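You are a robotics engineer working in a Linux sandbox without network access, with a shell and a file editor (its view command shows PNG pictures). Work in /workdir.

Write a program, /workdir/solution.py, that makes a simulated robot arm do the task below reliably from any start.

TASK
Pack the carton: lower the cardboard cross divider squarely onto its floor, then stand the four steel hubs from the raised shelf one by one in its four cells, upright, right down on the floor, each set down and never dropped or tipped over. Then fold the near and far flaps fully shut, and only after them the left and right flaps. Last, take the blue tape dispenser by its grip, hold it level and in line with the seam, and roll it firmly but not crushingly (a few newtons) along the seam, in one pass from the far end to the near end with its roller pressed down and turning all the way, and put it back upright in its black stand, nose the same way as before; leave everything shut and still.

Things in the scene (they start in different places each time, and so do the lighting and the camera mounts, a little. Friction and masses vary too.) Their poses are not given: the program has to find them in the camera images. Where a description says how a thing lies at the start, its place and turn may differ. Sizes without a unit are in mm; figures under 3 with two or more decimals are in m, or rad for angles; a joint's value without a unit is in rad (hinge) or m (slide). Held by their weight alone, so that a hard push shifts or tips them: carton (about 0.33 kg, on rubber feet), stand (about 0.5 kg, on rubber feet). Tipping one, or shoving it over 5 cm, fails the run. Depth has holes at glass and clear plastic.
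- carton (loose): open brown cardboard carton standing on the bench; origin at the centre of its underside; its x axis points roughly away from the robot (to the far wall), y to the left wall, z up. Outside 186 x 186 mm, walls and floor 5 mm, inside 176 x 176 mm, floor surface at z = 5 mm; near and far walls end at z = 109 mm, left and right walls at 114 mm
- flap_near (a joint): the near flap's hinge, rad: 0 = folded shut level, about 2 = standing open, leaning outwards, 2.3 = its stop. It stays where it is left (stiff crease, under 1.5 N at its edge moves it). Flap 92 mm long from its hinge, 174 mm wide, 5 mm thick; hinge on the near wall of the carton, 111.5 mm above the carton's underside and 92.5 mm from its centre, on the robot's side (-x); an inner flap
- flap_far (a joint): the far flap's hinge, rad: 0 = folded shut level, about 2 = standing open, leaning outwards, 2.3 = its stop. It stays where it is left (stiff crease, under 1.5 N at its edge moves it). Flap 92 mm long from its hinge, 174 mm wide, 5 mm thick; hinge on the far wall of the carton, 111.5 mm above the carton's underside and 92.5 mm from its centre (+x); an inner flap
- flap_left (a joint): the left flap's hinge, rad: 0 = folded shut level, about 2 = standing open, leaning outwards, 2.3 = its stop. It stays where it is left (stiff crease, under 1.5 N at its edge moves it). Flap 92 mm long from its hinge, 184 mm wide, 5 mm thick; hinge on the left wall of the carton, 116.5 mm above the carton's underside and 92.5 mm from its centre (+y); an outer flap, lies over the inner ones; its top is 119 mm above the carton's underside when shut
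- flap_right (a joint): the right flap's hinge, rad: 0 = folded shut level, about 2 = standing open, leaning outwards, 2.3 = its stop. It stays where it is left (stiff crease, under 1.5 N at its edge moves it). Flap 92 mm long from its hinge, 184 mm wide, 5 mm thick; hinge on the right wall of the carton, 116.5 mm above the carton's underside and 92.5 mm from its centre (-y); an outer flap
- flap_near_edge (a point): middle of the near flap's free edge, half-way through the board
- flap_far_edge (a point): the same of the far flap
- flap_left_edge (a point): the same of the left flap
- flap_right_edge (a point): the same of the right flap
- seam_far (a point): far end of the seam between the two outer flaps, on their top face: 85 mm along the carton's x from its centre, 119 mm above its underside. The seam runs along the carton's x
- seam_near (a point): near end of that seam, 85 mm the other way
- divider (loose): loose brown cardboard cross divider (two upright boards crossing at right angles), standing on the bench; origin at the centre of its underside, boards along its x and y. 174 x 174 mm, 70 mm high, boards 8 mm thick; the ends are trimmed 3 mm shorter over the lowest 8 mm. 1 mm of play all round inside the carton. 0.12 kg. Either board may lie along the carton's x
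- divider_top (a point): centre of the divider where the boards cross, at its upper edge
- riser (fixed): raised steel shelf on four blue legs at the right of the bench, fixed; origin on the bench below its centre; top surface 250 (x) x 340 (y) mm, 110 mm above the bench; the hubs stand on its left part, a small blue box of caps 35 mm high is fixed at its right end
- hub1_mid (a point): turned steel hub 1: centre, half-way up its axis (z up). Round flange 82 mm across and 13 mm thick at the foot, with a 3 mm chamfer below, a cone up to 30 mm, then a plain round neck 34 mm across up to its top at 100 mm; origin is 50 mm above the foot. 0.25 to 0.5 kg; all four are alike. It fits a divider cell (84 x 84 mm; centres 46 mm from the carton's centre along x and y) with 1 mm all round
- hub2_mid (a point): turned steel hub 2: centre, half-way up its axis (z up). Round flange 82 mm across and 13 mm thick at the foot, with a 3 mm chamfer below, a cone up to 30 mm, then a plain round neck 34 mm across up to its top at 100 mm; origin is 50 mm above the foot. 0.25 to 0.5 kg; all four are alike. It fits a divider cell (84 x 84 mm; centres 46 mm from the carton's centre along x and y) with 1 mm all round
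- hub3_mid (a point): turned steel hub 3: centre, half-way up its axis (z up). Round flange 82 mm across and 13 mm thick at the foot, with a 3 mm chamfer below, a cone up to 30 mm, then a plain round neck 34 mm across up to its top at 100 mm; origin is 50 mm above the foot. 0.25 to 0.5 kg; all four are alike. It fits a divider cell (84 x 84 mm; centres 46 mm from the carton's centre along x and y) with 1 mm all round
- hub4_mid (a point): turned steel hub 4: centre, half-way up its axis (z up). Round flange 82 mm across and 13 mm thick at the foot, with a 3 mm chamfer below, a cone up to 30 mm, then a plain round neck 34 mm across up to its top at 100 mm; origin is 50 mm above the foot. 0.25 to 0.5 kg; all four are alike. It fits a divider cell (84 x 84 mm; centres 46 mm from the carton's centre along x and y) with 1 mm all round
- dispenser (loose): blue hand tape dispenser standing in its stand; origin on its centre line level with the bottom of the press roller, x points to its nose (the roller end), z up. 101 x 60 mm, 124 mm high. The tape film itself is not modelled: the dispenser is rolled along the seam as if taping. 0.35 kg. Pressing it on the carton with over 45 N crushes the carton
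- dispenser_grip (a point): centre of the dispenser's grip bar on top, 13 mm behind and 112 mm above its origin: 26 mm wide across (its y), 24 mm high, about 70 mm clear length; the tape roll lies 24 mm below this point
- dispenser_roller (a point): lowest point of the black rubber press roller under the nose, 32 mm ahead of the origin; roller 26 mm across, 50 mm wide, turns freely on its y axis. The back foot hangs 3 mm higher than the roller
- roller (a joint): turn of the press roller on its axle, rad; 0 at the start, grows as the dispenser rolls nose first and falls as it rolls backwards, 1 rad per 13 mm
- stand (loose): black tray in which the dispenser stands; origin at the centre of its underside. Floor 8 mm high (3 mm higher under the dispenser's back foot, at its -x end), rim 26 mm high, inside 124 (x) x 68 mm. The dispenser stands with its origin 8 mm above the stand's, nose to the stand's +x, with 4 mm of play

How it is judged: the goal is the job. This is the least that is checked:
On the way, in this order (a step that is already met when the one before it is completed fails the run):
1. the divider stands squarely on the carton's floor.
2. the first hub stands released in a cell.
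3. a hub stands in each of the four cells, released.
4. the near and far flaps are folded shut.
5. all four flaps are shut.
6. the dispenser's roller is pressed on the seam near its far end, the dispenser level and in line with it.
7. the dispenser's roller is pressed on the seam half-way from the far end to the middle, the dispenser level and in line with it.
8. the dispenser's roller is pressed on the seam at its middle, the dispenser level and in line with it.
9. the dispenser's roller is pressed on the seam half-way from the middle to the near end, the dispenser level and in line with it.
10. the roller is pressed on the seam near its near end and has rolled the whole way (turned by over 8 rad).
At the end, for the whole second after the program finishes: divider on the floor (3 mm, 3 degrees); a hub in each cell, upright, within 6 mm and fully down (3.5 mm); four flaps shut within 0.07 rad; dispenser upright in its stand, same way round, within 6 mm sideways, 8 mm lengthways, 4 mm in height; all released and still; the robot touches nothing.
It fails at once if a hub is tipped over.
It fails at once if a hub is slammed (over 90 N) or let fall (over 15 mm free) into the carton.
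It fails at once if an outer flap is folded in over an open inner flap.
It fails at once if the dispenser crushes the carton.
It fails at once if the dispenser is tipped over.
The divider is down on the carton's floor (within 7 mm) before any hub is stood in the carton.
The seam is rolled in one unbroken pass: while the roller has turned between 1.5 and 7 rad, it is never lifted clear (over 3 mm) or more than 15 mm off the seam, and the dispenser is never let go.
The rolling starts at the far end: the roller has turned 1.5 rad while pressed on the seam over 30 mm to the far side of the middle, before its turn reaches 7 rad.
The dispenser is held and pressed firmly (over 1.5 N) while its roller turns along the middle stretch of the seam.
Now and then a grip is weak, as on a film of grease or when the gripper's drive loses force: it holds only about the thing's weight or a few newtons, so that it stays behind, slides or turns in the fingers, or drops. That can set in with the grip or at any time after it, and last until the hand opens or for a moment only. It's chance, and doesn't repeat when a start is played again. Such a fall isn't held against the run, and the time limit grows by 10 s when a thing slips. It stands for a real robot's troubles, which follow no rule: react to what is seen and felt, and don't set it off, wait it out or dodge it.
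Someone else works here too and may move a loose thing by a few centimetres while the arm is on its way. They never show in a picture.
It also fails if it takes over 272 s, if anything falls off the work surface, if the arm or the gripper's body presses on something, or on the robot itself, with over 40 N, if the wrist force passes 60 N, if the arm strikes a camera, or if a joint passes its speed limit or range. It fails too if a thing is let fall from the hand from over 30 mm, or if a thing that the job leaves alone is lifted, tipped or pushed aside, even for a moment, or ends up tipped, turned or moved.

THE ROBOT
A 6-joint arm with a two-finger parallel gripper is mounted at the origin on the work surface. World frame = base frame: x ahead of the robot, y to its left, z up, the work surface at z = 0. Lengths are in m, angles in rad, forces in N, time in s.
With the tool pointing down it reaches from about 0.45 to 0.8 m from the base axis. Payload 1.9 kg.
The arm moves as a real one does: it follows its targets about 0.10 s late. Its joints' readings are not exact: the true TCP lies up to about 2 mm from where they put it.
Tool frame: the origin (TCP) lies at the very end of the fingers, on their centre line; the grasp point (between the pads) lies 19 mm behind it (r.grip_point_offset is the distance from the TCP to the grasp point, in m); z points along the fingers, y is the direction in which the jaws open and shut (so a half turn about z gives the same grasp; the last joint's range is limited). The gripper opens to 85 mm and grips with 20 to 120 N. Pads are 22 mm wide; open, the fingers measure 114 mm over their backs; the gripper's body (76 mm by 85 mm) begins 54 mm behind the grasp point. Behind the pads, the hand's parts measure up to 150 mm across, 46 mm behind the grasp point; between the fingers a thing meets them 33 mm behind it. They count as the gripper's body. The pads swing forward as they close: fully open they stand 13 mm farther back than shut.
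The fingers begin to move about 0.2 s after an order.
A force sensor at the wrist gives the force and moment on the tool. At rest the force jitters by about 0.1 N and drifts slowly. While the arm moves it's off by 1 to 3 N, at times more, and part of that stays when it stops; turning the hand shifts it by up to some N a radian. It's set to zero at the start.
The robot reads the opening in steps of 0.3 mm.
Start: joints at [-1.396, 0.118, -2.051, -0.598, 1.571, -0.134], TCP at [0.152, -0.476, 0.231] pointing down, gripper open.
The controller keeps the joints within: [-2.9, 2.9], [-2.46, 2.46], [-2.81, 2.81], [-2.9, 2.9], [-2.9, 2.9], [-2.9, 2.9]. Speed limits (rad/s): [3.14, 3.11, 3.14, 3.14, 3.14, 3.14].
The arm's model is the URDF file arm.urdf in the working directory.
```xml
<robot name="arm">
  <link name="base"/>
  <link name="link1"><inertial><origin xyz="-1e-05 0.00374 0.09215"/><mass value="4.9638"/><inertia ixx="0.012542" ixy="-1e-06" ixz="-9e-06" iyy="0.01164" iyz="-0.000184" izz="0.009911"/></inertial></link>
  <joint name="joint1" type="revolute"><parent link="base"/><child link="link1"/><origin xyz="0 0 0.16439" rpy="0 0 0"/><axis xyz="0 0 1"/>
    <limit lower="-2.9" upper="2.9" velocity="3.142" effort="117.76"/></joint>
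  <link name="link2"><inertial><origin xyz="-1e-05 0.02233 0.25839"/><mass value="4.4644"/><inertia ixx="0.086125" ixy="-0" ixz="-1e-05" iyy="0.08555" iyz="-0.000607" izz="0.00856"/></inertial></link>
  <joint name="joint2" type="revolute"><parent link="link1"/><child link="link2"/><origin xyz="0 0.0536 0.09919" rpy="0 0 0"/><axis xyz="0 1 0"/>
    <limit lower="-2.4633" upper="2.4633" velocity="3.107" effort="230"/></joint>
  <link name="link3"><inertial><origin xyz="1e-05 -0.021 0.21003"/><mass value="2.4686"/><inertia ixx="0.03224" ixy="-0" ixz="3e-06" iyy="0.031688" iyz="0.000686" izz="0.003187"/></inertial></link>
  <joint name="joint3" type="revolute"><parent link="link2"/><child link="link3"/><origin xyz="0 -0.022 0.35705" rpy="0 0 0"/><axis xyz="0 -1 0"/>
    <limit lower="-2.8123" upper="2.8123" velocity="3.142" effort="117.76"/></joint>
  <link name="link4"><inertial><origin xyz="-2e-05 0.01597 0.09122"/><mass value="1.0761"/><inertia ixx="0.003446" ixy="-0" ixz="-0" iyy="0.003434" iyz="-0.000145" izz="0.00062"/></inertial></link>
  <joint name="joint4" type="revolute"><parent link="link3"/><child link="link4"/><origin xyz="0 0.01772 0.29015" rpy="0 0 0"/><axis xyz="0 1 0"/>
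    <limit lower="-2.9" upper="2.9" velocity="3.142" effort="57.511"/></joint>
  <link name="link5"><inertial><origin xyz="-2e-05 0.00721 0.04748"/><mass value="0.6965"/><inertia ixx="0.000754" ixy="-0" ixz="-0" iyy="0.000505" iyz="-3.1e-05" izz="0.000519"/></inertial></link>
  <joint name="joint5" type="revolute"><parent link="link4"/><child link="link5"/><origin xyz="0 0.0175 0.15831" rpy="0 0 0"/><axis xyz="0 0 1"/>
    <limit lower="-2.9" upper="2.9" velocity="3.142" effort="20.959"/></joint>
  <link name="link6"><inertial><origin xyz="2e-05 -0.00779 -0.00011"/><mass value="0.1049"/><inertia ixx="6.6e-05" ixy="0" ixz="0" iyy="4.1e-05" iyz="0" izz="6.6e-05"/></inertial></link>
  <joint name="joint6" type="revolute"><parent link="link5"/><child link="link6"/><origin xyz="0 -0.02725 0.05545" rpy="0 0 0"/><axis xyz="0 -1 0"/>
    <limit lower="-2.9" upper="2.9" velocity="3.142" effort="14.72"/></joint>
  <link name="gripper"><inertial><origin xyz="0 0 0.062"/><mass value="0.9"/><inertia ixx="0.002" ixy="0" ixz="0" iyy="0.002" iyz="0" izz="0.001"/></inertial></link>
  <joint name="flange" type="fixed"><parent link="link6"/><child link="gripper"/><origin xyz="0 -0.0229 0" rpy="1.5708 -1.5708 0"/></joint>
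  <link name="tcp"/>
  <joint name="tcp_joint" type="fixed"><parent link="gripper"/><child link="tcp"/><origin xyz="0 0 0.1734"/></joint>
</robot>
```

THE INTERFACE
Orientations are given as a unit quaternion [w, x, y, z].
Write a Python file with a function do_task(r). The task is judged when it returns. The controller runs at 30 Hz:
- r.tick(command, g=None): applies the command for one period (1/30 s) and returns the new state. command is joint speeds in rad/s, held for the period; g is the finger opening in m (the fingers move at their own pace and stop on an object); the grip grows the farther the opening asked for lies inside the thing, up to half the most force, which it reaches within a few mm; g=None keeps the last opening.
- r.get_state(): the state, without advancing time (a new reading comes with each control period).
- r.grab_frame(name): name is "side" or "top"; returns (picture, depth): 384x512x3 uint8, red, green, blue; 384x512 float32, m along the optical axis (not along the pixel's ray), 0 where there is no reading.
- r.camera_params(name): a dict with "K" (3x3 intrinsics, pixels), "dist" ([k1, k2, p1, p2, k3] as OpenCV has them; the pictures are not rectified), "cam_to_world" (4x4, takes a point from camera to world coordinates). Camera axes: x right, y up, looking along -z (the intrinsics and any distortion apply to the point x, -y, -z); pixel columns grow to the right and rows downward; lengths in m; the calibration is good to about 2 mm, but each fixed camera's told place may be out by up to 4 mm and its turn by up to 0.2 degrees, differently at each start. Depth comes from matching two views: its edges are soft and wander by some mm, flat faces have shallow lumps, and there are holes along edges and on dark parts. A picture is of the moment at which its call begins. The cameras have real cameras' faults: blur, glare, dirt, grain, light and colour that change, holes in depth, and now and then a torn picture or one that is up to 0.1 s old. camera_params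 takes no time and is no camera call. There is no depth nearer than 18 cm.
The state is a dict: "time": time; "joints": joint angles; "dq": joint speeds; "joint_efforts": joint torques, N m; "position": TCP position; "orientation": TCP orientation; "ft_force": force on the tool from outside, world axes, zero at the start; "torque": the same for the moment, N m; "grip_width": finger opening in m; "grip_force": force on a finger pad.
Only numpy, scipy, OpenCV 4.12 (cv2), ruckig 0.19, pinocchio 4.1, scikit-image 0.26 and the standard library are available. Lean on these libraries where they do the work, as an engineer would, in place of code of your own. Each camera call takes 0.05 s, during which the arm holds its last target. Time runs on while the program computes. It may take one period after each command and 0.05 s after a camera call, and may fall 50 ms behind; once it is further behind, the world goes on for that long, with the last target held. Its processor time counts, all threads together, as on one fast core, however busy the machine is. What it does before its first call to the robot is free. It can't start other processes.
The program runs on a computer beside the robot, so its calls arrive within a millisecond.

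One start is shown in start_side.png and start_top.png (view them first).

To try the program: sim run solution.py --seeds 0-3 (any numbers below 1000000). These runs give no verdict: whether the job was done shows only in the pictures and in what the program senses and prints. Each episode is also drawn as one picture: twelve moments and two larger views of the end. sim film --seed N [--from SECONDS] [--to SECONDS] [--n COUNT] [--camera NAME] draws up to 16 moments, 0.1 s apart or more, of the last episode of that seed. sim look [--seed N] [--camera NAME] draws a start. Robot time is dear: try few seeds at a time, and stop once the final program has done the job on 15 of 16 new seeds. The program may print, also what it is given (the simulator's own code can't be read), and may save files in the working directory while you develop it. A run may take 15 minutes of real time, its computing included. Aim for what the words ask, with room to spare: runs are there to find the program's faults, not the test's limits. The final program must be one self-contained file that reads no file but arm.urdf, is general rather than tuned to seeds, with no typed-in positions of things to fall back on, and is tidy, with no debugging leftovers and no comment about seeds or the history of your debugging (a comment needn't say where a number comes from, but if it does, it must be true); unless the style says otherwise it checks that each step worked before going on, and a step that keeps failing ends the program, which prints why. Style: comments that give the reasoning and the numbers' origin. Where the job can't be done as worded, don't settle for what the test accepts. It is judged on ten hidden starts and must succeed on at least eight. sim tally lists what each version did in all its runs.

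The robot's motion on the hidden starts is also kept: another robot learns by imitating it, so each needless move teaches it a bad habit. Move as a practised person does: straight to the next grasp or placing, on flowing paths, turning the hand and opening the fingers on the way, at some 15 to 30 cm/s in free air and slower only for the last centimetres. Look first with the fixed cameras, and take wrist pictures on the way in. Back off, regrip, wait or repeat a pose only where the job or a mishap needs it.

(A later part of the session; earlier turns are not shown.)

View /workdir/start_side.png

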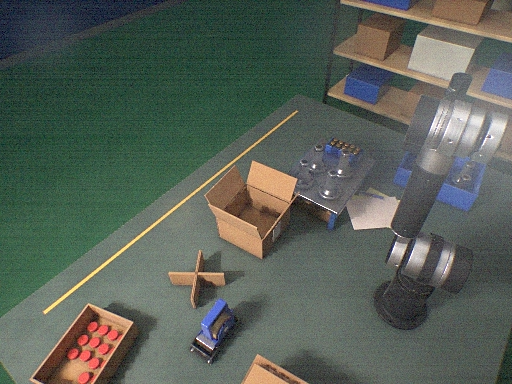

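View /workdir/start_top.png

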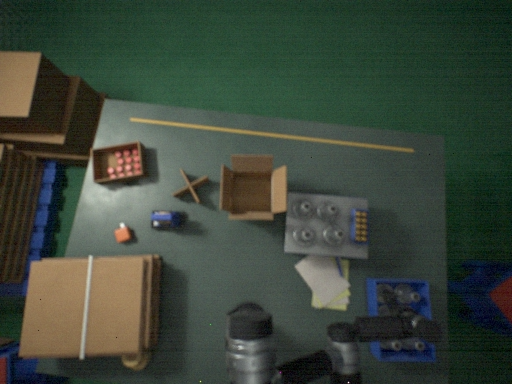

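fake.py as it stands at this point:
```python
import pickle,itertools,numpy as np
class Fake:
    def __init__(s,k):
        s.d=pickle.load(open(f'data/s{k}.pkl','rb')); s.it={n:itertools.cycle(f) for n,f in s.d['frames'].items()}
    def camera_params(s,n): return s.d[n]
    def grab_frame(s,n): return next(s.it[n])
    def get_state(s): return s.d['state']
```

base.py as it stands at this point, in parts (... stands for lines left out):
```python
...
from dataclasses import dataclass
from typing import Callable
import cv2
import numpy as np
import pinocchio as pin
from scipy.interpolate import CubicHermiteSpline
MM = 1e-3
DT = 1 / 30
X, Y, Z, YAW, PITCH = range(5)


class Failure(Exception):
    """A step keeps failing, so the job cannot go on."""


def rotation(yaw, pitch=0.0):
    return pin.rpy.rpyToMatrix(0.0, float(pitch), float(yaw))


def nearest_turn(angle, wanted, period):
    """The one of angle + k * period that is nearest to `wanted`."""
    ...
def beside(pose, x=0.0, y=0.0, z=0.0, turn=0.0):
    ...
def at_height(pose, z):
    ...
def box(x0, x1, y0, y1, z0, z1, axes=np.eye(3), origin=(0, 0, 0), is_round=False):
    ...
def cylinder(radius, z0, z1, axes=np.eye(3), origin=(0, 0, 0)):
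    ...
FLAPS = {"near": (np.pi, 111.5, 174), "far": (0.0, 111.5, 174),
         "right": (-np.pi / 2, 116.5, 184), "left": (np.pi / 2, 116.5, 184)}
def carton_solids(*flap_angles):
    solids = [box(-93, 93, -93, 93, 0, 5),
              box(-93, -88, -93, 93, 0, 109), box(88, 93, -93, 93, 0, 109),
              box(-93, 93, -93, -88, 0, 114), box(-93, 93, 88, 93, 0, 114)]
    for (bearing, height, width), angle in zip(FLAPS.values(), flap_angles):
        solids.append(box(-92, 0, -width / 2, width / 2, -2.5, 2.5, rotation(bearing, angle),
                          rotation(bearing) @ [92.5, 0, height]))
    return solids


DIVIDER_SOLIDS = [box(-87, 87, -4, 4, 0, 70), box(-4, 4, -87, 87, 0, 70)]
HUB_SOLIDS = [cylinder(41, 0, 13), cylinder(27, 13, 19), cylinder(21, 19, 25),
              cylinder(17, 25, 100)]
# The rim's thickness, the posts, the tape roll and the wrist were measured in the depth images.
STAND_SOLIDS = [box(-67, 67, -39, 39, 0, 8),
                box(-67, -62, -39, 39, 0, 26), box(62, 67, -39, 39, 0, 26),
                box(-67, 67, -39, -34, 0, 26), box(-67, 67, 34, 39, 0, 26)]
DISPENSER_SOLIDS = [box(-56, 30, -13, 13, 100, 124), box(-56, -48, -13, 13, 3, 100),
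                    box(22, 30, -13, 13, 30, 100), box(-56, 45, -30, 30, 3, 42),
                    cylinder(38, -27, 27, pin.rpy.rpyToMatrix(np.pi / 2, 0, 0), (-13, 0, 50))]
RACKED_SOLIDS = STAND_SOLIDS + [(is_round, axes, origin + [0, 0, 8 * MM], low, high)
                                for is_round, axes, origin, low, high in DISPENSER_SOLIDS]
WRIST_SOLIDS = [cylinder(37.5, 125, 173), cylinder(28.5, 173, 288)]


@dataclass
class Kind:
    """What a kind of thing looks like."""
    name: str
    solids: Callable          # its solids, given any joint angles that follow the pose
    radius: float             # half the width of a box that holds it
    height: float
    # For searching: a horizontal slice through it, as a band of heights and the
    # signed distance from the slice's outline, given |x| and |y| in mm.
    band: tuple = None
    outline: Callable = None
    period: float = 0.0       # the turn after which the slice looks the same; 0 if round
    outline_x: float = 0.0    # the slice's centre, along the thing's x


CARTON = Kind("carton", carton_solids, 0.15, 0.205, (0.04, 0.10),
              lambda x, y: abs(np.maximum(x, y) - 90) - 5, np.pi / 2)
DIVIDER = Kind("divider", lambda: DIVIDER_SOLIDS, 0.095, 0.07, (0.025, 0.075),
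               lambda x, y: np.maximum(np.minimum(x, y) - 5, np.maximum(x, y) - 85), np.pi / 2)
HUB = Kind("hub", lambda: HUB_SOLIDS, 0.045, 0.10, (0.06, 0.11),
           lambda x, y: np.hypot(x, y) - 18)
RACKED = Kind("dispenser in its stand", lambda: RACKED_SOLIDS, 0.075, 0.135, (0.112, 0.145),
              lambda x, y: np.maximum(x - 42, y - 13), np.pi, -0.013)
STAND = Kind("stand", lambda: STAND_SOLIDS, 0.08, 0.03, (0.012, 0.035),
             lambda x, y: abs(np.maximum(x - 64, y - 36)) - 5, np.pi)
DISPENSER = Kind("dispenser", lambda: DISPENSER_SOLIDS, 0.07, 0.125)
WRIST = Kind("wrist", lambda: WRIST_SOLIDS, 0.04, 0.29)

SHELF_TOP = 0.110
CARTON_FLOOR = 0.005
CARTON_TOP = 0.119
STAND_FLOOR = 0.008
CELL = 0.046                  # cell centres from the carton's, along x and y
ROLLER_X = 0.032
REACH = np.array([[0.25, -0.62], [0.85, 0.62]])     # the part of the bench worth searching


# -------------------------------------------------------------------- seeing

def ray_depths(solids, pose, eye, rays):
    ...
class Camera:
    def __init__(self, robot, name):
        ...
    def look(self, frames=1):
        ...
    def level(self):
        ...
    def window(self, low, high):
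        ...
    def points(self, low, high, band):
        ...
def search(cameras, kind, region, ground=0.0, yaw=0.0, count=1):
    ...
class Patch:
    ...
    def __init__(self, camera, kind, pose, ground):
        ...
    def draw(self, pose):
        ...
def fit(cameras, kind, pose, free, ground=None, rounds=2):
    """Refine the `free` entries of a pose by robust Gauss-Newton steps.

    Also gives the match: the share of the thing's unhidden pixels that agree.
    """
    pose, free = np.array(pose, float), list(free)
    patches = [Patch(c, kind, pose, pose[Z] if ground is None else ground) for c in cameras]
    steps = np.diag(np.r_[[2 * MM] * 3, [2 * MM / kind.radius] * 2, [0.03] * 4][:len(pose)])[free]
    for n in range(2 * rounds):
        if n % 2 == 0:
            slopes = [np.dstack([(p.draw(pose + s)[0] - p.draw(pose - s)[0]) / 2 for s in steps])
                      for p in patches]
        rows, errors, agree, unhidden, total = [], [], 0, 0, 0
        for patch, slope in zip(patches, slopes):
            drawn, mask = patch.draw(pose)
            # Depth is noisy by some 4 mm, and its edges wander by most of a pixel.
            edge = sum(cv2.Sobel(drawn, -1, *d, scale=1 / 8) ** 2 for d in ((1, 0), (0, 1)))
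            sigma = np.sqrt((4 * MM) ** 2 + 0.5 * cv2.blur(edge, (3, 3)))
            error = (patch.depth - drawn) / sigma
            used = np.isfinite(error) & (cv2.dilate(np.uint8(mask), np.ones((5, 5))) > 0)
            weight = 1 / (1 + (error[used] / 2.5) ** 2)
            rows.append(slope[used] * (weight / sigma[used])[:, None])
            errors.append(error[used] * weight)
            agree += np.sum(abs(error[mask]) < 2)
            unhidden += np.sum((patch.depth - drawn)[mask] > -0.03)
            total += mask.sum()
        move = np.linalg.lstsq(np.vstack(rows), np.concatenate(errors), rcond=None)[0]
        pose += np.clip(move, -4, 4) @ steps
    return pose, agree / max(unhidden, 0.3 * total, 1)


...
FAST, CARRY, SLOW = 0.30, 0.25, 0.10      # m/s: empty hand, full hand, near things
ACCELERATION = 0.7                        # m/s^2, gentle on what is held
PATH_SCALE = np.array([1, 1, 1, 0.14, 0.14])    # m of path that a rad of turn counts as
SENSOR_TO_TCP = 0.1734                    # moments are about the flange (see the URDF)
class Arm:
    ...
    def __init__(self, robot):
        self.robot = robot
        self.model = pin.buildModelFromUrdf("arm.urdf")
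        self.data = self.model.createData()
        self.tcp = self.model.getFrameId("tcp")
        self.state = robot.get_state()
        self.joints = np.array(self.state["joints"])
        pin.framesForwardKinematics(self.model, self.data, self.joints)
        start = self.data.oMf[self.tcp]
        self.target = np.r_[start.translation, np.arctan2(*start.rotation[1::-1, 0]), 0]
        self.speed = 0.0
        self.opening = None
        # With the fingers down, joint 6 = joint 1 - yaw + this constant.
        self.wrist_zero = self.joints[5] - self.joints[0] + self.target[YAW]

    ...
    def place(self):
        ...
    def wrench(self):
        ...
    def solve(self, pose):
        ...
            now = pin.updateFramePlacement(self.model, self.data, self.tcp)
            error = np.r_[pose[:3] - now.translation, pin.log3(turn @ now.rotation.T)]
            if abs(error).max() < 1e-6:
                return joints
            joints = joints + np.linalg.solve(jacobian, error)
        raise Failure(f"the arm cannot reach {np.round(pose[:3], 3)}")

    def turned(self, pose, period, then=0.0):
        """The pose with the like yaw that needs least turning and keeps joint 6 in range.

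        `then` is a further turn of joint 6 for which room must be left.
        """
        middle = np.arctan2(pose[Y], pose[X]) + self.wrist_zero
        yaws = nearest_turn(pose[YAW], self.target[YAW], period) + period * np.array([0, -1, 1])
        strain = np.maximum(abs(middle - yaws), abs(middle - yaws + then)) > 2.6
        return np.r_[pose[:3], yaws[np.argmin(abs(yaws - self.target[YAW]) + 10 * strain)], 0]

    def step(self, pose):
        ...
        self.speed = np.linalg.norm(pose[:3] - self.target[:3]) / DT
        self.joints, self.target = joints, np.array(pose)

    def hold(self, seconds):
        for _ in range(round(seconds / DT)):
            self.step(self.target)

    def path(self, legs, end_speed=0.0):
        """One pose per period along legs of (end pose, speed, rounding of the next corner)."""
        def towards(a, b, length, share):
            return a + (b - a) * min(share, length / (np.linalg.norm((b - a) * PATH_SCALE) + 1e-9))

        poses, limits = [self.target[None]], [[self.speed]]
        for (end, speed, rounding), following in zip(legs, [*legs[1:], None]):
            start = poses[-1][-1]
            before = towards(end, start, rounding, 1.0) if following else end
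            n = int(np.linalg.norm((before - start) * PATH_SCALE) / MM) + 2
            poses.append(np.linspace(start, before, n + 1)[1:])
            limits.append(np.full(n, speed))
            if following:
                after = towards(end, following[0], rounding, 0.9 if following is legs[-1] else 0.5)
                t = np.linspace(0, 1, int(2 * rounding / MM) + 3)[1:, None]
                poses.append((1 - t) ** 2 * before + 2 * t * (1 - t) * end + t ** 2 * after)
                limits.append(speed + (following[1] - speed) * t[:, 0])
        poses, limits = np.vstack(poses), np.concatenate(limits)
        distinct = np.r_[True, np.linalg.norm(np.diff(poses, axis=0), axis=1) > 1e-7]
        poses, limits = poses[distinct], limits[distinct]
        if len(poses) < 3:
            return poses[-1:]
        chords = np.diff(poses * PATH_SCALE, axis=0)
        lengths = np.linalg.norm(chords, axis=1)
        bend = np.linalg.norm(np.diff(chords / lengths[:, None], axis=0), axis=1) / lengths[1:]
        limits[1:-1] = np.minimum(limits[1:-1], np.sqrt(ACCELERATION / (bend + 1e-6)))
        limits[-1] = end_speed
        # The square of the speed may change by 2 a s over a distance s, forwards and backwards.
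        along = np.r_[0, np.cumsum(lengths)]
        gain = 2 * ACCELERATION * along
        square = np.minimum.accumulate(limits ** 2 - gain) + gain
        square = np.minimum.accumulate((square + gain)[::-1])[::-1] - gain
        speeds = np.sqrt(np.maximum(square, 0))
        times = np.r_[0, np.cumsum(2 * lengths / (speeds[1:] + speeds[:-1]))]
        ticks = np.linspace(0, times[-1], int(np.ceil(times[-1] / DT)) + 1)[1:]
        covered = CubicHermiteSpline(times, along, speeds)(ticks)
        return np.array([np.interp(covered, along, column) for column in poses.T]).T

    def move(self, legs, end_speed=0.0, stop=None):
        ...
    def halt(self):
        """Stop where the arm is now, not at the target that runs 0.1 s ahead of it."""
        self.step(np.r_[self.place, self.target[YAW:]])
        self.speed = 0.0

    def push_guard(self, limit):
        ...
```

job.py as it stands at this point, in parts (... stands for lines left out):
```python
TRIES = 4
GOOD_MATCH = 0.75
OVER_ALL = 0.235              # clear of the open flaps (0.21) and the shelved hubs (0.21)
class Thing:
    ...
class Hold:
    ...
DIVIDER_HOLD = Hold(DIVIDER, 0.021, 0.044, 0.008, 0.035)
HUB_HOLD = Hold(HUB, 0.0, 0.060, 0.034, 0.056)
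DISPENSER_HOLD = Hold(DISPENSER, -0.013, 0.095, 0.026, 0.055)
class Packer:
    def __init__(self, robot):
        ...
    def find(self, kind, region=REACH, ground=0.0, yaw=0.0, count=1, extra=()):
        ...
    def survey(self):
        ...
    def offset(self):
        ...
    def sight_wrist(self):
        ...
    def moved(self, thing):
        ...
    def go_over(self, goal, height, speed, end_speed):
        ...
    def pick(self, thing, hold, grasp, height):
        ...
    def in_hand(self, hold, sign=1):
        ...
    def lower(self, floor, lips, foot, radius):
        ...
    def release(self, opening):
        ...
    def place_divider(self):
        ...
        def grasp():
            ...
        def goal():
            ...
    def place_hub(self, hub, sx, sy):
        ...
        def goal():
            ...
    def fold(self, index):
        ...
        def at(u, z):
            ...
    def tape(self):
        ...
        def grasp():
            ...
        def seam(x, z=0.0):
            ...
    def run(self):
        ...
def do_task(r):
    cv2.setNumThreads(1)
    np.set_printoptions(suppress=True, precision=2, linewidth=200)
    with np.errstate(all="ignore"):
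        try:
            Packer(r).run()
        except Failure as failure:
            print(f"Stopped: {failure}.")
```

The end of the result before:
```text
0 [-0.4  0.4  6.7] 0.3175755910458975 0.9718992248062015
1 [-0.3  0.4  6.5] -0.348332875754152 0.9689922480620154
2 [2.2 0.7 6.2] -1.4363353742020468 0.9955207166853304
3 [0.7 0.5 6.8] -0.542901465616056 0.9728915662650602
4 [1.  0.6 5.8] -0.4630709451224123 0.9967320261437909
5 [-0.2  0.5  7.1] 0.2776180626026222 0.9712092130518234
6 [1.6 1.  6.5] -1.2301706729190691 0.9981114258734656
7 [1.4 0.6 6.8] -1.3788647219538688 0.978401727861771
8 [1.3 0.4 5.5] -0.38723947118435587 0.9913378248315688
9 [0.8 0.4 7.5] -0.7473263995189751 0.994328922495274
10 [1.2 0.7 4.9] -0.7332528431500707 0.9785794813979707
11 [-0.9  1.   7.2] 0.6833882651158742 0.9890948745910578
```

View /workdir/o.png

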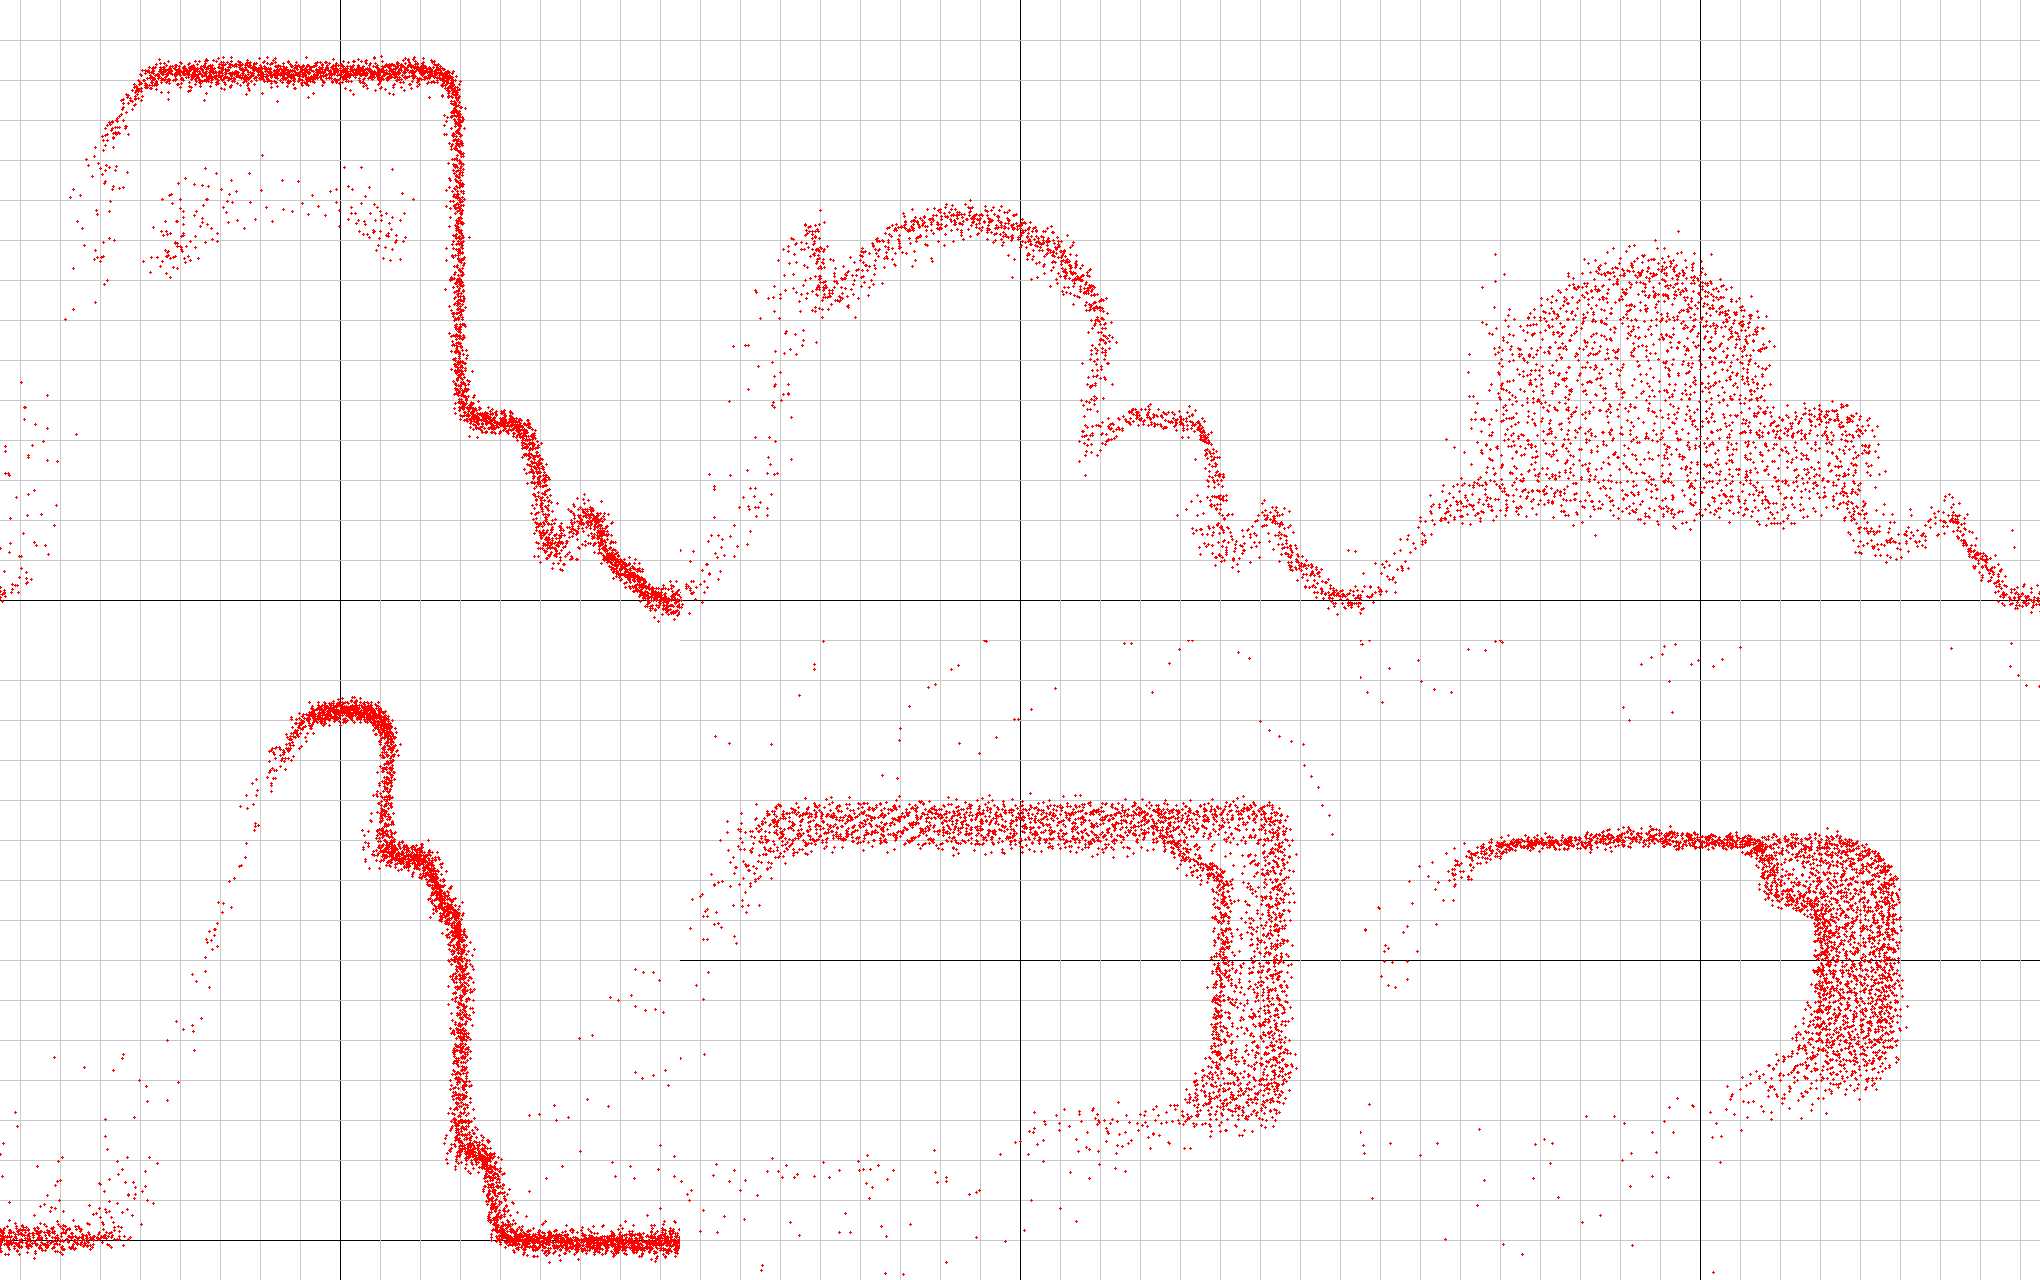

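```bash
cd /workdir; python3 - <<'E'
s=open('base.py').read()
def rep(a,b):
    global s
    assert s.count(a)==1,a
    s=s.replace(a,b)
rep('''def rotation(''','''class Mishap(Exception):
    """A step went wrong in a way that is worth another try."""


def rotation(''')
a=s.index('DISPENSER_SOLIDS = ['); b=s.index('WRIST_SOLIDS')
s=s[:a]+'''# The dispenser's x is taken towards its back here, so that on the seam it is the carton's x.
DISPENSER_SOLIDS = [box(-30, 56, -13, 13, 100, 124), box(-30, -22, -13, 13, 30, 100),
                    box(48, 56, -13, 13, 86, 100), box(48, 56, -27, 27, 3, 86),
                    box(-48, 56, -30, 30, 3, 37),
                    cylinder(38, -28, 28, pin.rpy.rpyToMatrix(np.pi / 2, 0, 0), (13, 0, 50))]
'''+s[b:]
a=s.index('RACKED = Kind'); b=s.index('STAND = Kind')
s=s[:a]+'''DISPENSER = Kind("dispenser", lambda: DISPENSER_SOLIDS, 0.07, 0.125, (0.104, 0.137),
                 lambda x, y: np.maximum(x - 42, y - 13), np.pi, 0.013)
'''+s[b:]
rep('''DISPENSER = Kind("dispenser", lambda: DISPENSER_SOLIDS, 0.07, 0.125)
''','')
rep('ROLLER_X = 0.032','ROLLER_X = -0.032')
rep('''        rows, errors, agree, unhidden, total = [], [], 0, 0, 0
''','''        # The first rows damp the step in directions that the picture says little about.
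        rows, errors = [np.eye(len(free))], [np.zeros(len(free))]
        agree = unhidden = total = 0
''')
rep('''            agree += np.sum(abs(error[mask]) < 2)
            unhidden += np.sum((patch.depth - drawn)[mask] > -0.03)
''','''            agrees = abs(error[mask]) < 2
            agree += agrees.sum()
            unhidden += np.sum(agrees | ((patch.depth - drawn)[mask] > -0.03))
''')
rep('''        self.speed = 0.0
        self.opening = None
''','''        self.velocity = np.zeros(5)
        self.opening = None
        self.held_width = None        # the fingers' gap, for as long as they should hold a thing
''')
a=s.index('    def turned('); b=s.index('    def hold(')
s=s[:a]+'''    def turned(self, pose, period):
        """The pose with the like yaw that needs least turning and keeps joint 6 in range."""
        middle = np.arctan2(pose[Y], pose[X]) + self.wrist_zero
        yaws = nearest_turn(pose[YAW], self.target[YAW], period) + period * np.array([0, -1, 1])
        cost = abs(yaws - self.target[YAW]) + 10 * (abs(yaws - middle) > 2.85)
        return np.r_[pose[:3], yaws[np.argmin(cost)], pose[PITCH]]

    def step(self, pose):
        joints = self.solve(pose)
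        self.state = self.robot.tick((joints - self.joints) / DT, self.opening)
        self.velocity = (pose - self.target) / DT
        self.joints, self.target = joints, np.array(pose)
        if self.held_width and self.state["grip_width"] < self.held_width - 3 * MM:
            self.held_width = None
            raise Mishap("it slipped out of the fingers")

'''+s[b:]
rep('[[self.speed]]','[[np.linalg.norm(self.velocity * PATH_SCALE)]]')
rep('def path(self, legs, end_speed=0.0):','def path(self, legs, end_speed=0.0, acceleration=ACCELERATION):')
rep('np.sqrt(ACCELERATION / (bend','np.sqrt(acceleration / (bend')
rep('gain = 2 * ACCELERATION','gain = 2 * acceleration')
rep('0.9 if following is legs[-1] else 0.5','0.6')
a=s.index('    def move(')
s=s[:a]+'''    def move(self, legs, end_speed=0.0):
        for pose in self.path(legs, end_speed):
            self.step(pose)

    def brake(self):
        velocity = self.velocity
        ticks = int(np.linalg.norm(velocity * PATH_SCALE) / (2 * ACCELERATION * DT)) + 1
        for share in np.linspace(1, 0, ticks + 1)[1:]:
            self.step(self.target + share * velocity * DT)

    def halt(self):
        """End a descent where the arm is now, not at the target that runs 0.1 s ahead of it."""
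        self.step(at_height(self.target, self.place[Z]))
        self.velocity = np.zeros(5)

    def open(self, width):
        self.held_width, self.opening = None, width
        for _ in range(30):
            self.step(self.target)
            if self.state["grip_width"] > width - 4 * MM:
                break
'''
open('base.py','w').write(s)
E
cat > job.py <<'E'


# ------------------------------------------------------------------- the job

TRIES = 4
GOOD_MATCH = 0.8
OVER_ALL = 0.235              # 25 mm over the open flaps and the hubs on the shelf
SEAM_END = 0.083              # the roller stops 2 mm inside each end of the seam
ROLLING_FORCE = 6.0           # N: over 1.5 N even when the moving sensor is 3 N out


@dataclass
class Grasp:
    """How a kind of thing is held: the tool's x lies along the thing's."""
    x: float                  # the TCP in the thing's frame
    z: float
    width: float              # of the thing between the pads
    opening: float            # of the fingers on the way in and out
    period: float             # the turn after which the grasp is the same
    touch: float              # N, the least rise in force that means it has met something
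    rim: float                # how far from its centre it is likely to catch on an edge


# The divider is pinched on one board, the 22 mm pads 6 mm clear of the other board.
# The hub's neck fills the pads' whole length.  The fingertips stay 7 mm over the tape roll.
GRASPS = {"divider": Grasp(0.021, 0.042, 0.008, 0.036, np.pi / 2, 2.0, 0.085),
          "hub": Grasp(0.0, 0.060, 0.034, 0.056, np.pi / 2, 3.0, 0.040),
          "dispenser": Grasp(0.013, 0.095, 0.026, 0.052, 2 * np.pi, 3.0, 0.040)}


@dataclass(eq=False)
class Thing:
    kind: Kind
    pose: np.ndarray          # as the cameras see it; the carton's ends with its flap angles

    @property
    def free(self):
        """The entries of the pose that change when it is pushed about."""
        return [X, Y, YAW] if self.kind.period else [X, Y]

    def distance(self, pose):
        return np.linalg.norm(self.pose[:2] - pose[:2])


class Packer:
    def __init__(self, robot):
        self.arm = Arm(robot)
        self.side, self.top = self.cameras = Camera(robot, "side"), Camera(robot, "top")
        self.offset = np.zeros(5)     # from the cameras' frame to the arm's, near the hand
        self.thing = None             # the thing being fetched or carried
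        self.in_hand = None           # its pose in the hand's frame
        self.seam_rolled = False
        self.survey()

    # ---- finding things

    def candidates(self, kind, region, ground, yaw=0.0, count=1, angles=(), also_free=()):
        """Things of a kind that the latest pictures show in a region, best first."""
        found = []
        for rough in search(self.cameras, kind, region, ground, yaw, count):
            thing = Thing(kind, np.r_[rough, angles])
            starts = [thing.pose]
            if kind is DISPENSER:     # the slice through its grip does not show the nose
                starts.append(beside(rough, 2 * kind.outline_x, turn=np.pi))
            thing.pose, match = max((fit(self.cameras, kind, start, [*thing.free, *also_free])
                                     for start in starts), key=lambda result: result[1])
            print('  cand', kind.name, thing.pose[:3] * 1e3, thing.pose[3:], round(match, 2))  #D
            if match > GOOD_MATCH:
                found.append(thing)
        return found

    def survey(self):
        """Find everything before moving, and bring the two cameras to agree."""
        for camera in self.cameras:
            camera.look(3)
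            camera.level()
        found = [self.candidates(CARTON, REACH, 0.0, angles=[2.0] * 4, also_free=range(5, 9)),
                 self.candidates(DIVIDER, REACH, 0.0),
                 self.candidates(DISPENSER, REACH, STAND_FLOOR),
                 self.candidates(HUB, REACH, SHELF_TOP, count=4)]
        things = sum(found, [])
        if len(things) < 7:
            raise Failure(f"of seven things only these were found: {[t.kind.name for t in things]}")
        self.carton, self.divider, self.dispenser, *self.hubs = things
        self.stand = Thing(STAND, at_height(self.dispenser.pose, 0.0))
        seen = np.array([[fit([c], t.kind, t.pose, [X, Y])[0][:2] for t in things]
                         for c in self.cameras])
        for camera, shift in zip(self.cameras, (seen.mean(0) - seen).mean(1)):
            camera.eye[:2] += shift
        for thing, place in zip(things, seen.mean(0)):
            thing.pose[:2] = place

    def is_there(self, thing, also_free=()):
        """Update a thing from the side picture, unless it is not about where it was."""
        pose, match = fit([self.side], thing.kind, thing.pose, [*thing.free, *also_free])
        print('  check', thing.kind.name, (pose - thing.pose)[[0, 1, 3]] * [1e3, 1e3, 57], pose[5:], round(match, 2))  #D
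        if match < GOOD_MATCH or thing.distance(pose) > 8 * MM:
            return False
        thing.pose = pose
        return True

    def find_again(self, thing, around, radius, grounds, also_free=()):
        """Search for a thing that has moved, standing at any of some heights."""
        for camera in self.cameras:
            camera.look(3)
        others = [hub for hub in self.hubs if hub is not thing and thing.kind is HUB]
        region = np.array([around[:2] - radius, around[:2] + radius])
        for ground in grounds:
            found = self.candidates(thing.kind, region, ground, thing.pose[YAW],
                                    4 if others else 1, thing.pose[5:], also_free)
            found = [f for f in found if all(f.distance(o.pose) > 0.04 for o in others)]
            if found:
                thing.pose = min(found, key=lambda f: f.distance(around)).pose
                return True
        return False

    def glance(self, thing, also_free=()):
        """On the way down to a thing, see if it is still there; the top view is blocked by now.

        The same picture shows the wrist, which ties the camera to the arm at this very
        spot: their disagreement of a few mm differs across the bench.
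        """
        arm = self.arm
        self.side.look()
        wrist = np.r_[arm.place, 0.0, arm.target[PITCH]]
        seen, match = fit([self.side], WRIST, wrist - self.offset, [X, Y, Z], ground=0.0)
        print('  wrist', (wrist - seen)[:3] * 1e3, round(match, 2))  #D
        if match > GOOD_MATCH and np.linalg.norm((wrist - seen)[:2]) < 10 * MM and not wrist[PITCH]:
            self.offset[:2] = (wrist - seen)[:2]
        if not self.is_there(thing, also_free):
            arm.brake()
            if not self.find_again(thing, thing.pose, 0.08, [thing.pose[Z]], also_free):
                raise Mishap(f"the {thing.kind.name} cannot be seen")
            print(f"The {thing.kind.name} has been moved.")

    # ---- handling things

    @property
    def grasp(self):
        return GRASPS[self.thing.kind.name]

    def hand_for(self, pose, lift=0.0):
        """The hand's pose that puts the held thing level at a seen pose, or `lift` over it."""
        yaw = self.arm.turned(pose, self.grasp.period)[YAW]
        hand = np.r_[pose[:3] + [0, 0, lift], yaw, -self.in_hand[PITCH]]
        return beside(hand, *-self.in_hand[:3]) + self.offset

    def travel(self, goal, height, speed, end_speed):
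        """Up to `height`, across and down to a pose in one sweep, arriving still on the move."""
        now = self.arm.target
        if np.linalg.norm((goal - now)[:2]) < 0.02:
            self.arm.move([(goal, speed / 2, 0)])
            return
        height = max(height, goal[Z] + 0.025)
        legs = [(at_height(goal, height), speed, 0.06), (goal, speed, 0)]
        if now[Z] < height - 0.02:
            legs.insert(0, (at_height(now, height), speed, 0.04))
        self.arm.move(legs, end_speed)

    def veer(self, goal):
        """A leg that takes up the last correction, within the next 12 mm of a descent."""
        return at_height(goal, max(self.arm.target[Z] - 0.012, goal[Z] + MM)), SLOW, 0.006

    def pick(self, thing, height):
        arm = self.arm
        self.thing, grasp = thing, GRASPS[thing.kind.name]
        self.in_hand = np.array([-grasp.x, 0, -grasp.z, 0, 0])

        def hand(lift=0.0):
            # A hub is round: it is taken with the hand already turned for its cell.
            yaw = self.carton.pose[YAW] + np.pi / 4 if thing.kind is HUB else thing.pose[YAW]
            return self.hand_for(np.r_[thing.pose[:3], yaw, 0], lift)

        over_its_top = thing.kind.height - grasp.z + 0.02
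        if arm.target[Z] > 0.2:       # otherwise it is still in the carton, and opens later
            arm.opening = grasp.opening
        self.travel(hand(over_its_top), height, FAST, 0.06)
        arm.opening = grasp.opening
        self.glance(thing)
        if arm.state["grip_width"] < grasp.width + 0.01:
            arm.open(grasp.opening)
        path, rest = arm.path([self.veer(hand()), (hand(), SLOW, 0)]), arm.wrench[Z]
        for n, pose in enumerate(path):
            arm.step(pose)
            if arm.wrench[Z] - rest > 6:
                arm.halt()
                raise Mishap("the fingers ran into something")
            if n == len(path) - 3:    # the fingers start 0.2 s late, just as the arm arrives
                arm.opening = 0.0
        for _ in range(24):
            arm.step(arm.target)
            if arm.state["grip_force"] > 45:
                break
        arm.hold(DT)
        width, force = arm.state["grip_width"], arm.state["grip_force"]
        print('gripped', thing.kind.name, round(width * 1e3, 1), round(force))  #D
        if abs(width - grasp.width) > 4 * MM or force < 30:
            raise Mishap(f"the grip is bad ({width / MM:.0f} mm, {force:.0f} N)")
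        arm.held_width = width

    def see_in_hand(self):
        """Update the held thing's pose in the hand from the side picture."""
        arm, kind = self.arm, self.thing.kind
        hand = np.r_[arm.place, arm.target[YAW:]] - self.offset
        believed = self.in_hand
        best, best_match = None, 0.0
        # Between flat pads it can only slide down or swing about the jaws' axis.
        for slide, swing in [(0, 0), (0.015, 0), (0.03, 0), (0, 0.25), (0, -0.25), (0.015, 0.25),
                             (0.015, -0.25), (0, 0.6), (0, -0.6)]:
            pivot = beside(hand, z=0.015) + [0, 0, -slide, 0, swing]
            guess = beside(pivot, *believed[:3] - [0, 0, 0.015]) + [0, 0, 0, 0, believed[PITCH]]
            pose, match = fit([self.side], kind, guess, [X, Y, Z, PITCH], ground=0.0)
            if match > best_match:
                best, best_match = pose, match
            if match > 0.92:
                break
        if best_match < GOOD_MATCH:
            print('  in hand unseen', best_match)  #D
            return
        seen = np.r_[rotation(*hand[YAW:]).T @ (best - hand)[:3], 0, (best - hand)[PITCH]]
        change = seen - believed
        print('  in hand', kind.name, change[:3] * 1e3, round(change[PITCH] * 57, 1), round(best_match, 2), 'world', (rotation(hand[YAW]) @ change[:3])[:2] * 1e3, slide, swing, round(arm.state['grip_force']))  #D
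        # Sideways, the picture and the grasp are about equally sure, unless they differ much.
        # Small changes of height and pitch are noise: the picture may be 0.1 s old.
        self.in_hand = believed + change * [*[0.6 if np.hypot(*change[:2]) < 5 * MM else 1] * 2,
                                            abs(change[Z]) > 5 * MM, 0, abs(change[PITCH]) > 0.08]

    def bring(self, site, spot, lift, height):
        """Carry the held thing, its foot at `height`, to `lift` over `spot()`; look at both."""
        self.travel(self.hand_for(spot(), lift), height - self.in_hand[Z], CARRY, 0.04)
        if site:
            self.glance(site)
        else:
            self.side.look()
        self.see_in_hand()

    def lower(self, floor, lip):
        """Feel the held thing down until it stands, the TCP at `floor`; False if it will not.

        The arm is stiff (some 20 N/mm) and 0.1 s late, so it creeps where contact is
        likely: at the floor, and where the TCP is within the span `lip` above that.
        """
        arm, grasp = self.arm, self.grasp
        foot = rotation(*arm.target[YAW:]) @ (self.in_hand[:3] - [0, 0, SENSOR_TO_TCP])
        rest, speed, bumps, last_bump = arm.wrench, -arm.velocity[Z], 0, np.inf
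        while bumps < 10 and arm.place[Z] > floor - 5 * MM:
            load, height = arm.wrench - rest, arm.place[Z] - floor
            force, sideways = load[:3], np.linalg.norm(load[:2])
            if force[Z] > grasp.touch:
                arm.halt()
                if height < 3 * MM:
                    print('  down', round(height * 1e3, 1), force, 'bumps', bumps)  #D
                    return True
                # Caught on an edge.  A chamfer pushes it the right way; on a flat ledge
                # the moment about its foot tells which side is resting there.
                moment = load[3:] - np.cross(foot, force)
                away = force[:2] + np.array([moment[Y], -moment[X]]) / grasp.rim
                print('  bump', round(height * 1e3, 1), force, moment, away)  #D
                for _ in range(4):
                    arm.step(arm.target + np.r_[away / np.linalg.norm(away) * 0.25, 0.15, 0, 0] * MM)
                bumps += 1 if height > lip[0] - 0.012 else 3
                speed, last_bump = 0.0, height
                continue
            if np.linalg.norm(force) < 1.0:
                rest = rest + 0.1 * load          # follow the sensor's drift
            ahead = arm.target[Z] - floor
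            wanted = min(0.06, 0.010 + 5 * max(ahead - MM, 0),
                         0.018 + 5 * max(ahead - lip[1], 2 * (lip[0] - ahead), 0),
                         0.010 if height > last_bump - 2 * MM else np.inf)
            speed = min(wanted, speed + 0.15 * DT)
            # Give way to rubbing, for the light carton slides at about 2.5 N.
            give = force[:2] / max(sideways, 1.0) * np.clip((sideways - 1.0) * 0.08, 0, 0.25) * MM
            arm.step(arm.target + np.r_[give, -speed * DT, 0, 0])
        arm.halt()
        print('  not down', round((arm.place[Z] - floor) * 1e3, 1))  #D
        return False

    def put(self, site, spot, lift, height, lip, detour=None):
        """Stand the held thing at `spot()` on or in `site`, and let go of it."""
        arm = self.arm
        for _ in range(TRIES):
            self.bring(site, spot, lift, height)
            if site is self.carton and abs(self.in_hand[PITCH]) > 0.15:
                raise Mishap(f"the {self.thing.kind.name} has turned in the fingers")
            goal = self.hand_for(spot())
            legs = [(beside(goal, z=lip[1] + 0.008), SLOW, 0)]
            if detour is not None:
                legs.insert(0, (beside(goal, z=lip[1] + 0.028) + detour, 0.15, 0.005))
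            arm.move([self.veer(legs[0][0]), *legs], 0.04)
            if self.lower(goal[Z], lip):
                print('  ended off', (arm.target - goal)[:2] * 1e3)  #D
                self.thing.pose = np.r_[spot()[:3], arm.target[YAW], 0]
                arm.open(self.grasp.width + 0.016)
                return
        raise Mishap(f"the {self.thing.kind.name} will not go down")

    # ---- the steps

    def in_carton(self, thing):
        return thing.distance(self.carton.pose) < 0.09 and thing.pose[Z] < CARTON_FLOOR + 4 * MM

    def place_divider(self):
        if self.in_carton(self.divider):
            return
        self.pick(self.divider, OVER_ALL + 0.015)
        # The trimmed ends enter freely; the shoulders 8 mm up meet the walls' tops.
        self.put(self.carton, lambda: beside(self.carton.pose, z=CARTON_FLOOR), 0.18, OVER_ALL,
                 lip=(0.094, 0.103))

    def place_hub(self, hub):
        if self.in_carton(hub):
            return
        self.pick(hub, OVER_ALL + 0.015)
        cell = next(c for c in CELL * np.array([(1, 1), (-1, 1), (1, -1), (-1, -1)])
                    if all(h.distance(beside(self.carton.pose, *c)) > CELL or not self.in_carton(h)
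                           for h in self.hubs))
        # It passes the walls' tops 4 mm inside them, and so has only the divider's to enter.
        # The hand stands diagonally, where its knuckles have most room between the flaps.
        inwards = np.r_[rotation(self.carton.pose[YAW])[:2, :2] @ -np.sign(cell), 0, 0, 0]
        self.put(self.carton, lambda: beside(self.carton.pose, *cell, CARTON_FLOOR, np.pi / 4),
                 0.185, OVER_ALL, lip=(0.066, 0.071), detour=4 * MM * inwards)

    def fold(self, index):
        """Sweep a flap shut from behind with the closed fingertips, and press it home."""
        arm, carton = self.arm, self.carton
        bearing, hinge_height, _ = list(FLAPS.values())[index]
        yaw = arm.turned(carton.pose, np.pi / 2)[YAW]
        lever, half_tip, half_board = 0.068, 0.010, 2.5 * MM

        def tip(out, up):
            """The hand's pose, `out` from the hinge and `up` from it."""
            frame = beside(carton.pose, turn=bearing)
            place = beside(frame, 0.0925 + out, 0, hinge_height * MM + up)[:3]
            return np.r_[place, yaw, 0] + self.offset

        def behind():
            return tip(-0.092 * np.cos(carton.pose[5 + index]) + half_tip + 0.016, lever)

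        def on_flap(angle):
            return tip(half_tip - lever * np.cos(angle) + half_board * np.sin(angle),
                       lever * np.sin(angle) + half_board * np.cos(angle))

        legs = [(at_height(behind(), OVER_ALL + 0.01), FAST, 0.04),
                (at_height(behind(), OVER_ALL - 0.02), FAST, 0)]
        if arm.target[Z] < OVER_ALL - 0.02:
            legs.insert(0, (at_height(arm.target, OVER_ALL + 0.01), FAST, 0.05))
        for pose in arm.path(legs, 0.08):
            arm.step(pose)
            if pose[Z] > 0.15:        # clear of the last hub's neck
                arm.opening = 0.0
        self.glance(carton, range(5, 6 + index))
        legs = [self.veer(behind()), (behind(), 0.15, 0.012),
                *[(on_flap(angle), 0.15, 0.008) for angle in np.radians([90, 70, 50, 30, 15, 4])]]
        rest = arm.wrench[:3]
        for pose in arm.path(legs, 0.012):
            arm.step(pose)
            if np.linalg.norm(arm.wrench[:3] - rest) > 10:
                arm.halt()
                raise Mishap("the flap is blocked")
        rest, shut = arm.wrench[Z], on_flap(0.0)[Z]
        while arm.wrench[Z] - rest < 3 and arm.place[Z] > shut - 3 * MM:
            arm.step(arm.target - [0, 0, 0.012 * DT, 0, 0])
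        arm.halt()
        print('flap', index, round((arm.place[Z] - shut) * 1e3, 1), arm.wrench[:3])  #D
        if abs(arm.place[Z] - shut) > 3 * MM:
            raise Mishap("the flap's stop was not felt where it should be")
        carton.pose[5 + index] = 0.0

    def roll_seam(self):
        """Roll the held dispenser nose first along the seam, from far to near."""
        arm = self.arm

        def seam(x):
            return beside(self.carton.pose, x - ROLLER_X, 0, CARTON_TOP)

        self.bring(self.carton, lambda: seam(SEAM_END), 0.022, CARTON_TOP + 0.03)
        if abs(self.in_hand[PITCH]) > 0.05:
            raise Mishap("the dispenser has turned in the fingers")
        start, end = self.hand_for(seam(SEAM_END)), self.hand_for(seam(-SEAM_END))
        arm.move([self.veer(start), (beside(start, z=5 * MM), 0.04, 0)], 0.01)
        rest = arm.wrench[:3]
        while arm.wrench[Z] - rest[Z] < 2:
            if arm.place[Z] < start[Z] - 6 * MM:
                raise Mishap("the carton was not felt under the roller")
            arm.step(arm.target - [0, 0, 0.01 * DT, 0, 0])
        arm.halt()
        print('touch', (arm.place - start[:3]) * 1e3)  #D
        across, give, forces = rotation(start[YAW])[:, Y], np.zeros(3), []
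        # A sudden start makes the hand dip, so the roll starts gently.
        for pose in arm.path([(at_height(end, arm.target[Z]), 0.06, 0)], acceleration=0.08):
            force = arm.wrench[:3] - rest
            forces.append(force[Z])
            # Keep the pressure, and let a roller that runs a little askew find its own line.
            give[Z] += np.clip((force[Z] - ROLLING_FORCE) * 0.03, -0.25, 0.25) * MM
            give += across * np.clip(force @ across * 0.03, -0.05, 0.05) * MM
            arm.step(pose + np.r_[give, 0, 0])
        print('press', np.round(forces[::2], 1), give * 1e3)  #D
        self.seam_rolled = True

    def rack_dispenser(self):
        self.put(self.stand, lambda: beside(self.stand.pose, z=STAND_FLOOR), 0.045,
                 CARTON_TOP + 0.03, lip=(0.005, 0.017))

    def tape(self):
        self.pick(self.dispenser, 0.17)
        if self.dispenser.distance(self.stand.pose) < 0.08 and not self.seam_rolled:
            self.stand.pose = at_height(self.dispenser.pose, 0.0)
        if not self.seam_rolled:
            self.roll_seam()
        self.rack_dispenser()
        self.arm.move([(beside(self.arm.target, z=0.08), 0.2, 0)])

    # ---- putting things right

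    def recover(self):
        """Get back to an empty hand, clear of things, and the thing's place known."""
        arm, thing = self.arm, self.thing
        arm.brake()
        if arm.held_width:
            if thing is self.dispenser:
                self.rack_dispenser()
            else:
                self.put(None, lambda: thing.pose, 0.05, OVER_ALL, lip=(0.0, 0.0))
            return
        if thing is None:
            return
        lost_at = arm.target
        arm.open(self.grasp.width + 0.02)
        arm.hold(0.3)
        self.side.look()
        if self.is_there(thing):
            return
        arm.move([(at_height(arm.target, 0.32), FAST, 0)])
        grounds = [thing.pose[Z], 0.0, 0.075, CARTON_TOP]
        if not self.find_again(thing, lost_at, 0.15, grounds, [Z]):
            raise Failure(f"the {thing.kind.name} is not to be seen standing upright")

    def attempt(self, step, *arguments):
        for attempt in range(TRIES):
            try:
                if attempt:
                    self.recover()
                step(*arguments)
                self.thing = None
                return
            except Mishap as mishap:
                print(f"Mishap in {step.__name__}: {mishap}.")
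        raise Failure(f"{step.__name__} failed {TRIES} times")

    def run(self):
        self.attempt(self.place_divider)
        for hub in sorted(self.hubs, key=lambda h: h.distance(self.carton.pose)):
            self.attempt(self.place_hub, hub)
        for index in range(4):
            self.attempt(self.fold, index)
        self.attempt(self.tape)


def do_task(r):
    cv2.setNumThreads(1)
    np.set_printoptions(suppress=True, precision=2, linewidth=200)  #D
    with np.errstate(invalid="ignore", divide="ignore"):    # rays that miss, holes in depth
        try:
            Packer(r).run()
        except Failure as failure:
            print(f"Stopped: {failure}.")
E
cat > t2.py <<'E'
exec(open('base.py').read()+open('job.py').read())
from fake import Fake
import time
np.seterr(all='ignore'); np.set_printoptions(suppress=True,precision=2)
_f=fit
def fit(c,k,*a,**kw):
    r=_f(c,k,*a,**kw)
    if len(c)==2: print(k.name[:4],round(r[1],2),end=' ')
    return r
import builtins
def print(*a,**k):
    if a[0]!='  cand': builtins.print(*a,**k)
for k in range(12):
    t=time.time(); p=Packer(Fake(k)); print('|',p.dispenser.pose[3].round(2),round(time.time()-t,2))
E
OMP_NUM_THREADS=1 python3 t2.py
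```

```text
cart 0.99 divi 0.99 disp 0.87 disp 0.98 hub 1.0 hub 0.98 hub 0.97 hub 0.98 | 4.56 0.46
cart 0.99 divi 1.0 disp 0.98 disp 0.85 hub 0.97 hub 0.98 hub 1.0 hub 0.98 | -1.59 0.46
cart 0.98 divi 1.0 disp 0.98 disp 0.86 hub 0.98 hub 1.0 hub 0.98 hub 0.97 | -1.36 0.42
cart 1.0 divi 1.0 disp 0.97 disp 0.84 hub 0.98 hub 0.99 hub 0.97 hub 0.99 | -1.43 0.41
cart 0.99 divi 0.99 disp 0.97 disp 0.84 hub 1.0 hub 0.97 hub 0.99 hub 0.99 | -1.48 0.46
cart 0.99 divi 1.0 disp 0.87 disp 0.96 hub 1.0 hub 0.99 hub 0.97 hub 1.0 | 4.65 0.45
cart 0.99 divi 1.0 disp 0.99 disp 0.87 hub 0.99 hub 1.0 hub 0.98 hub 0.98 | -1.44 0.48
cart 0.96 divi 0.96 disp 0.95 disp 0.87 hub 0.98 hub 0.98 hub 0.98 hub 0.98 | -1.55 0.46
cart 0.99 divi 0.99 disp 0.97 disp 0.84 hub 0.98 hub 1.0 hub 0.98 hub 1.0 | -1.41 0.43
cart 0.98 divi 1.0 disp 0.99 disp 0.86 hub 1.0 hub 0.99 hub 0.96 hub 0.98 | -1.58 0.43
cart 0.97 divi 0.91 disp 0.96 disp 0.84 hub 0.98 hub 0.99 hub 0.99 hub 0.99 | -1.36 0.43
cart 0.98 divi 0.98 disp 0.97 disp 0.85 hub 0.95 hub 0.95 hub 0.97 hub 0.92 | -1.44 0.43
```

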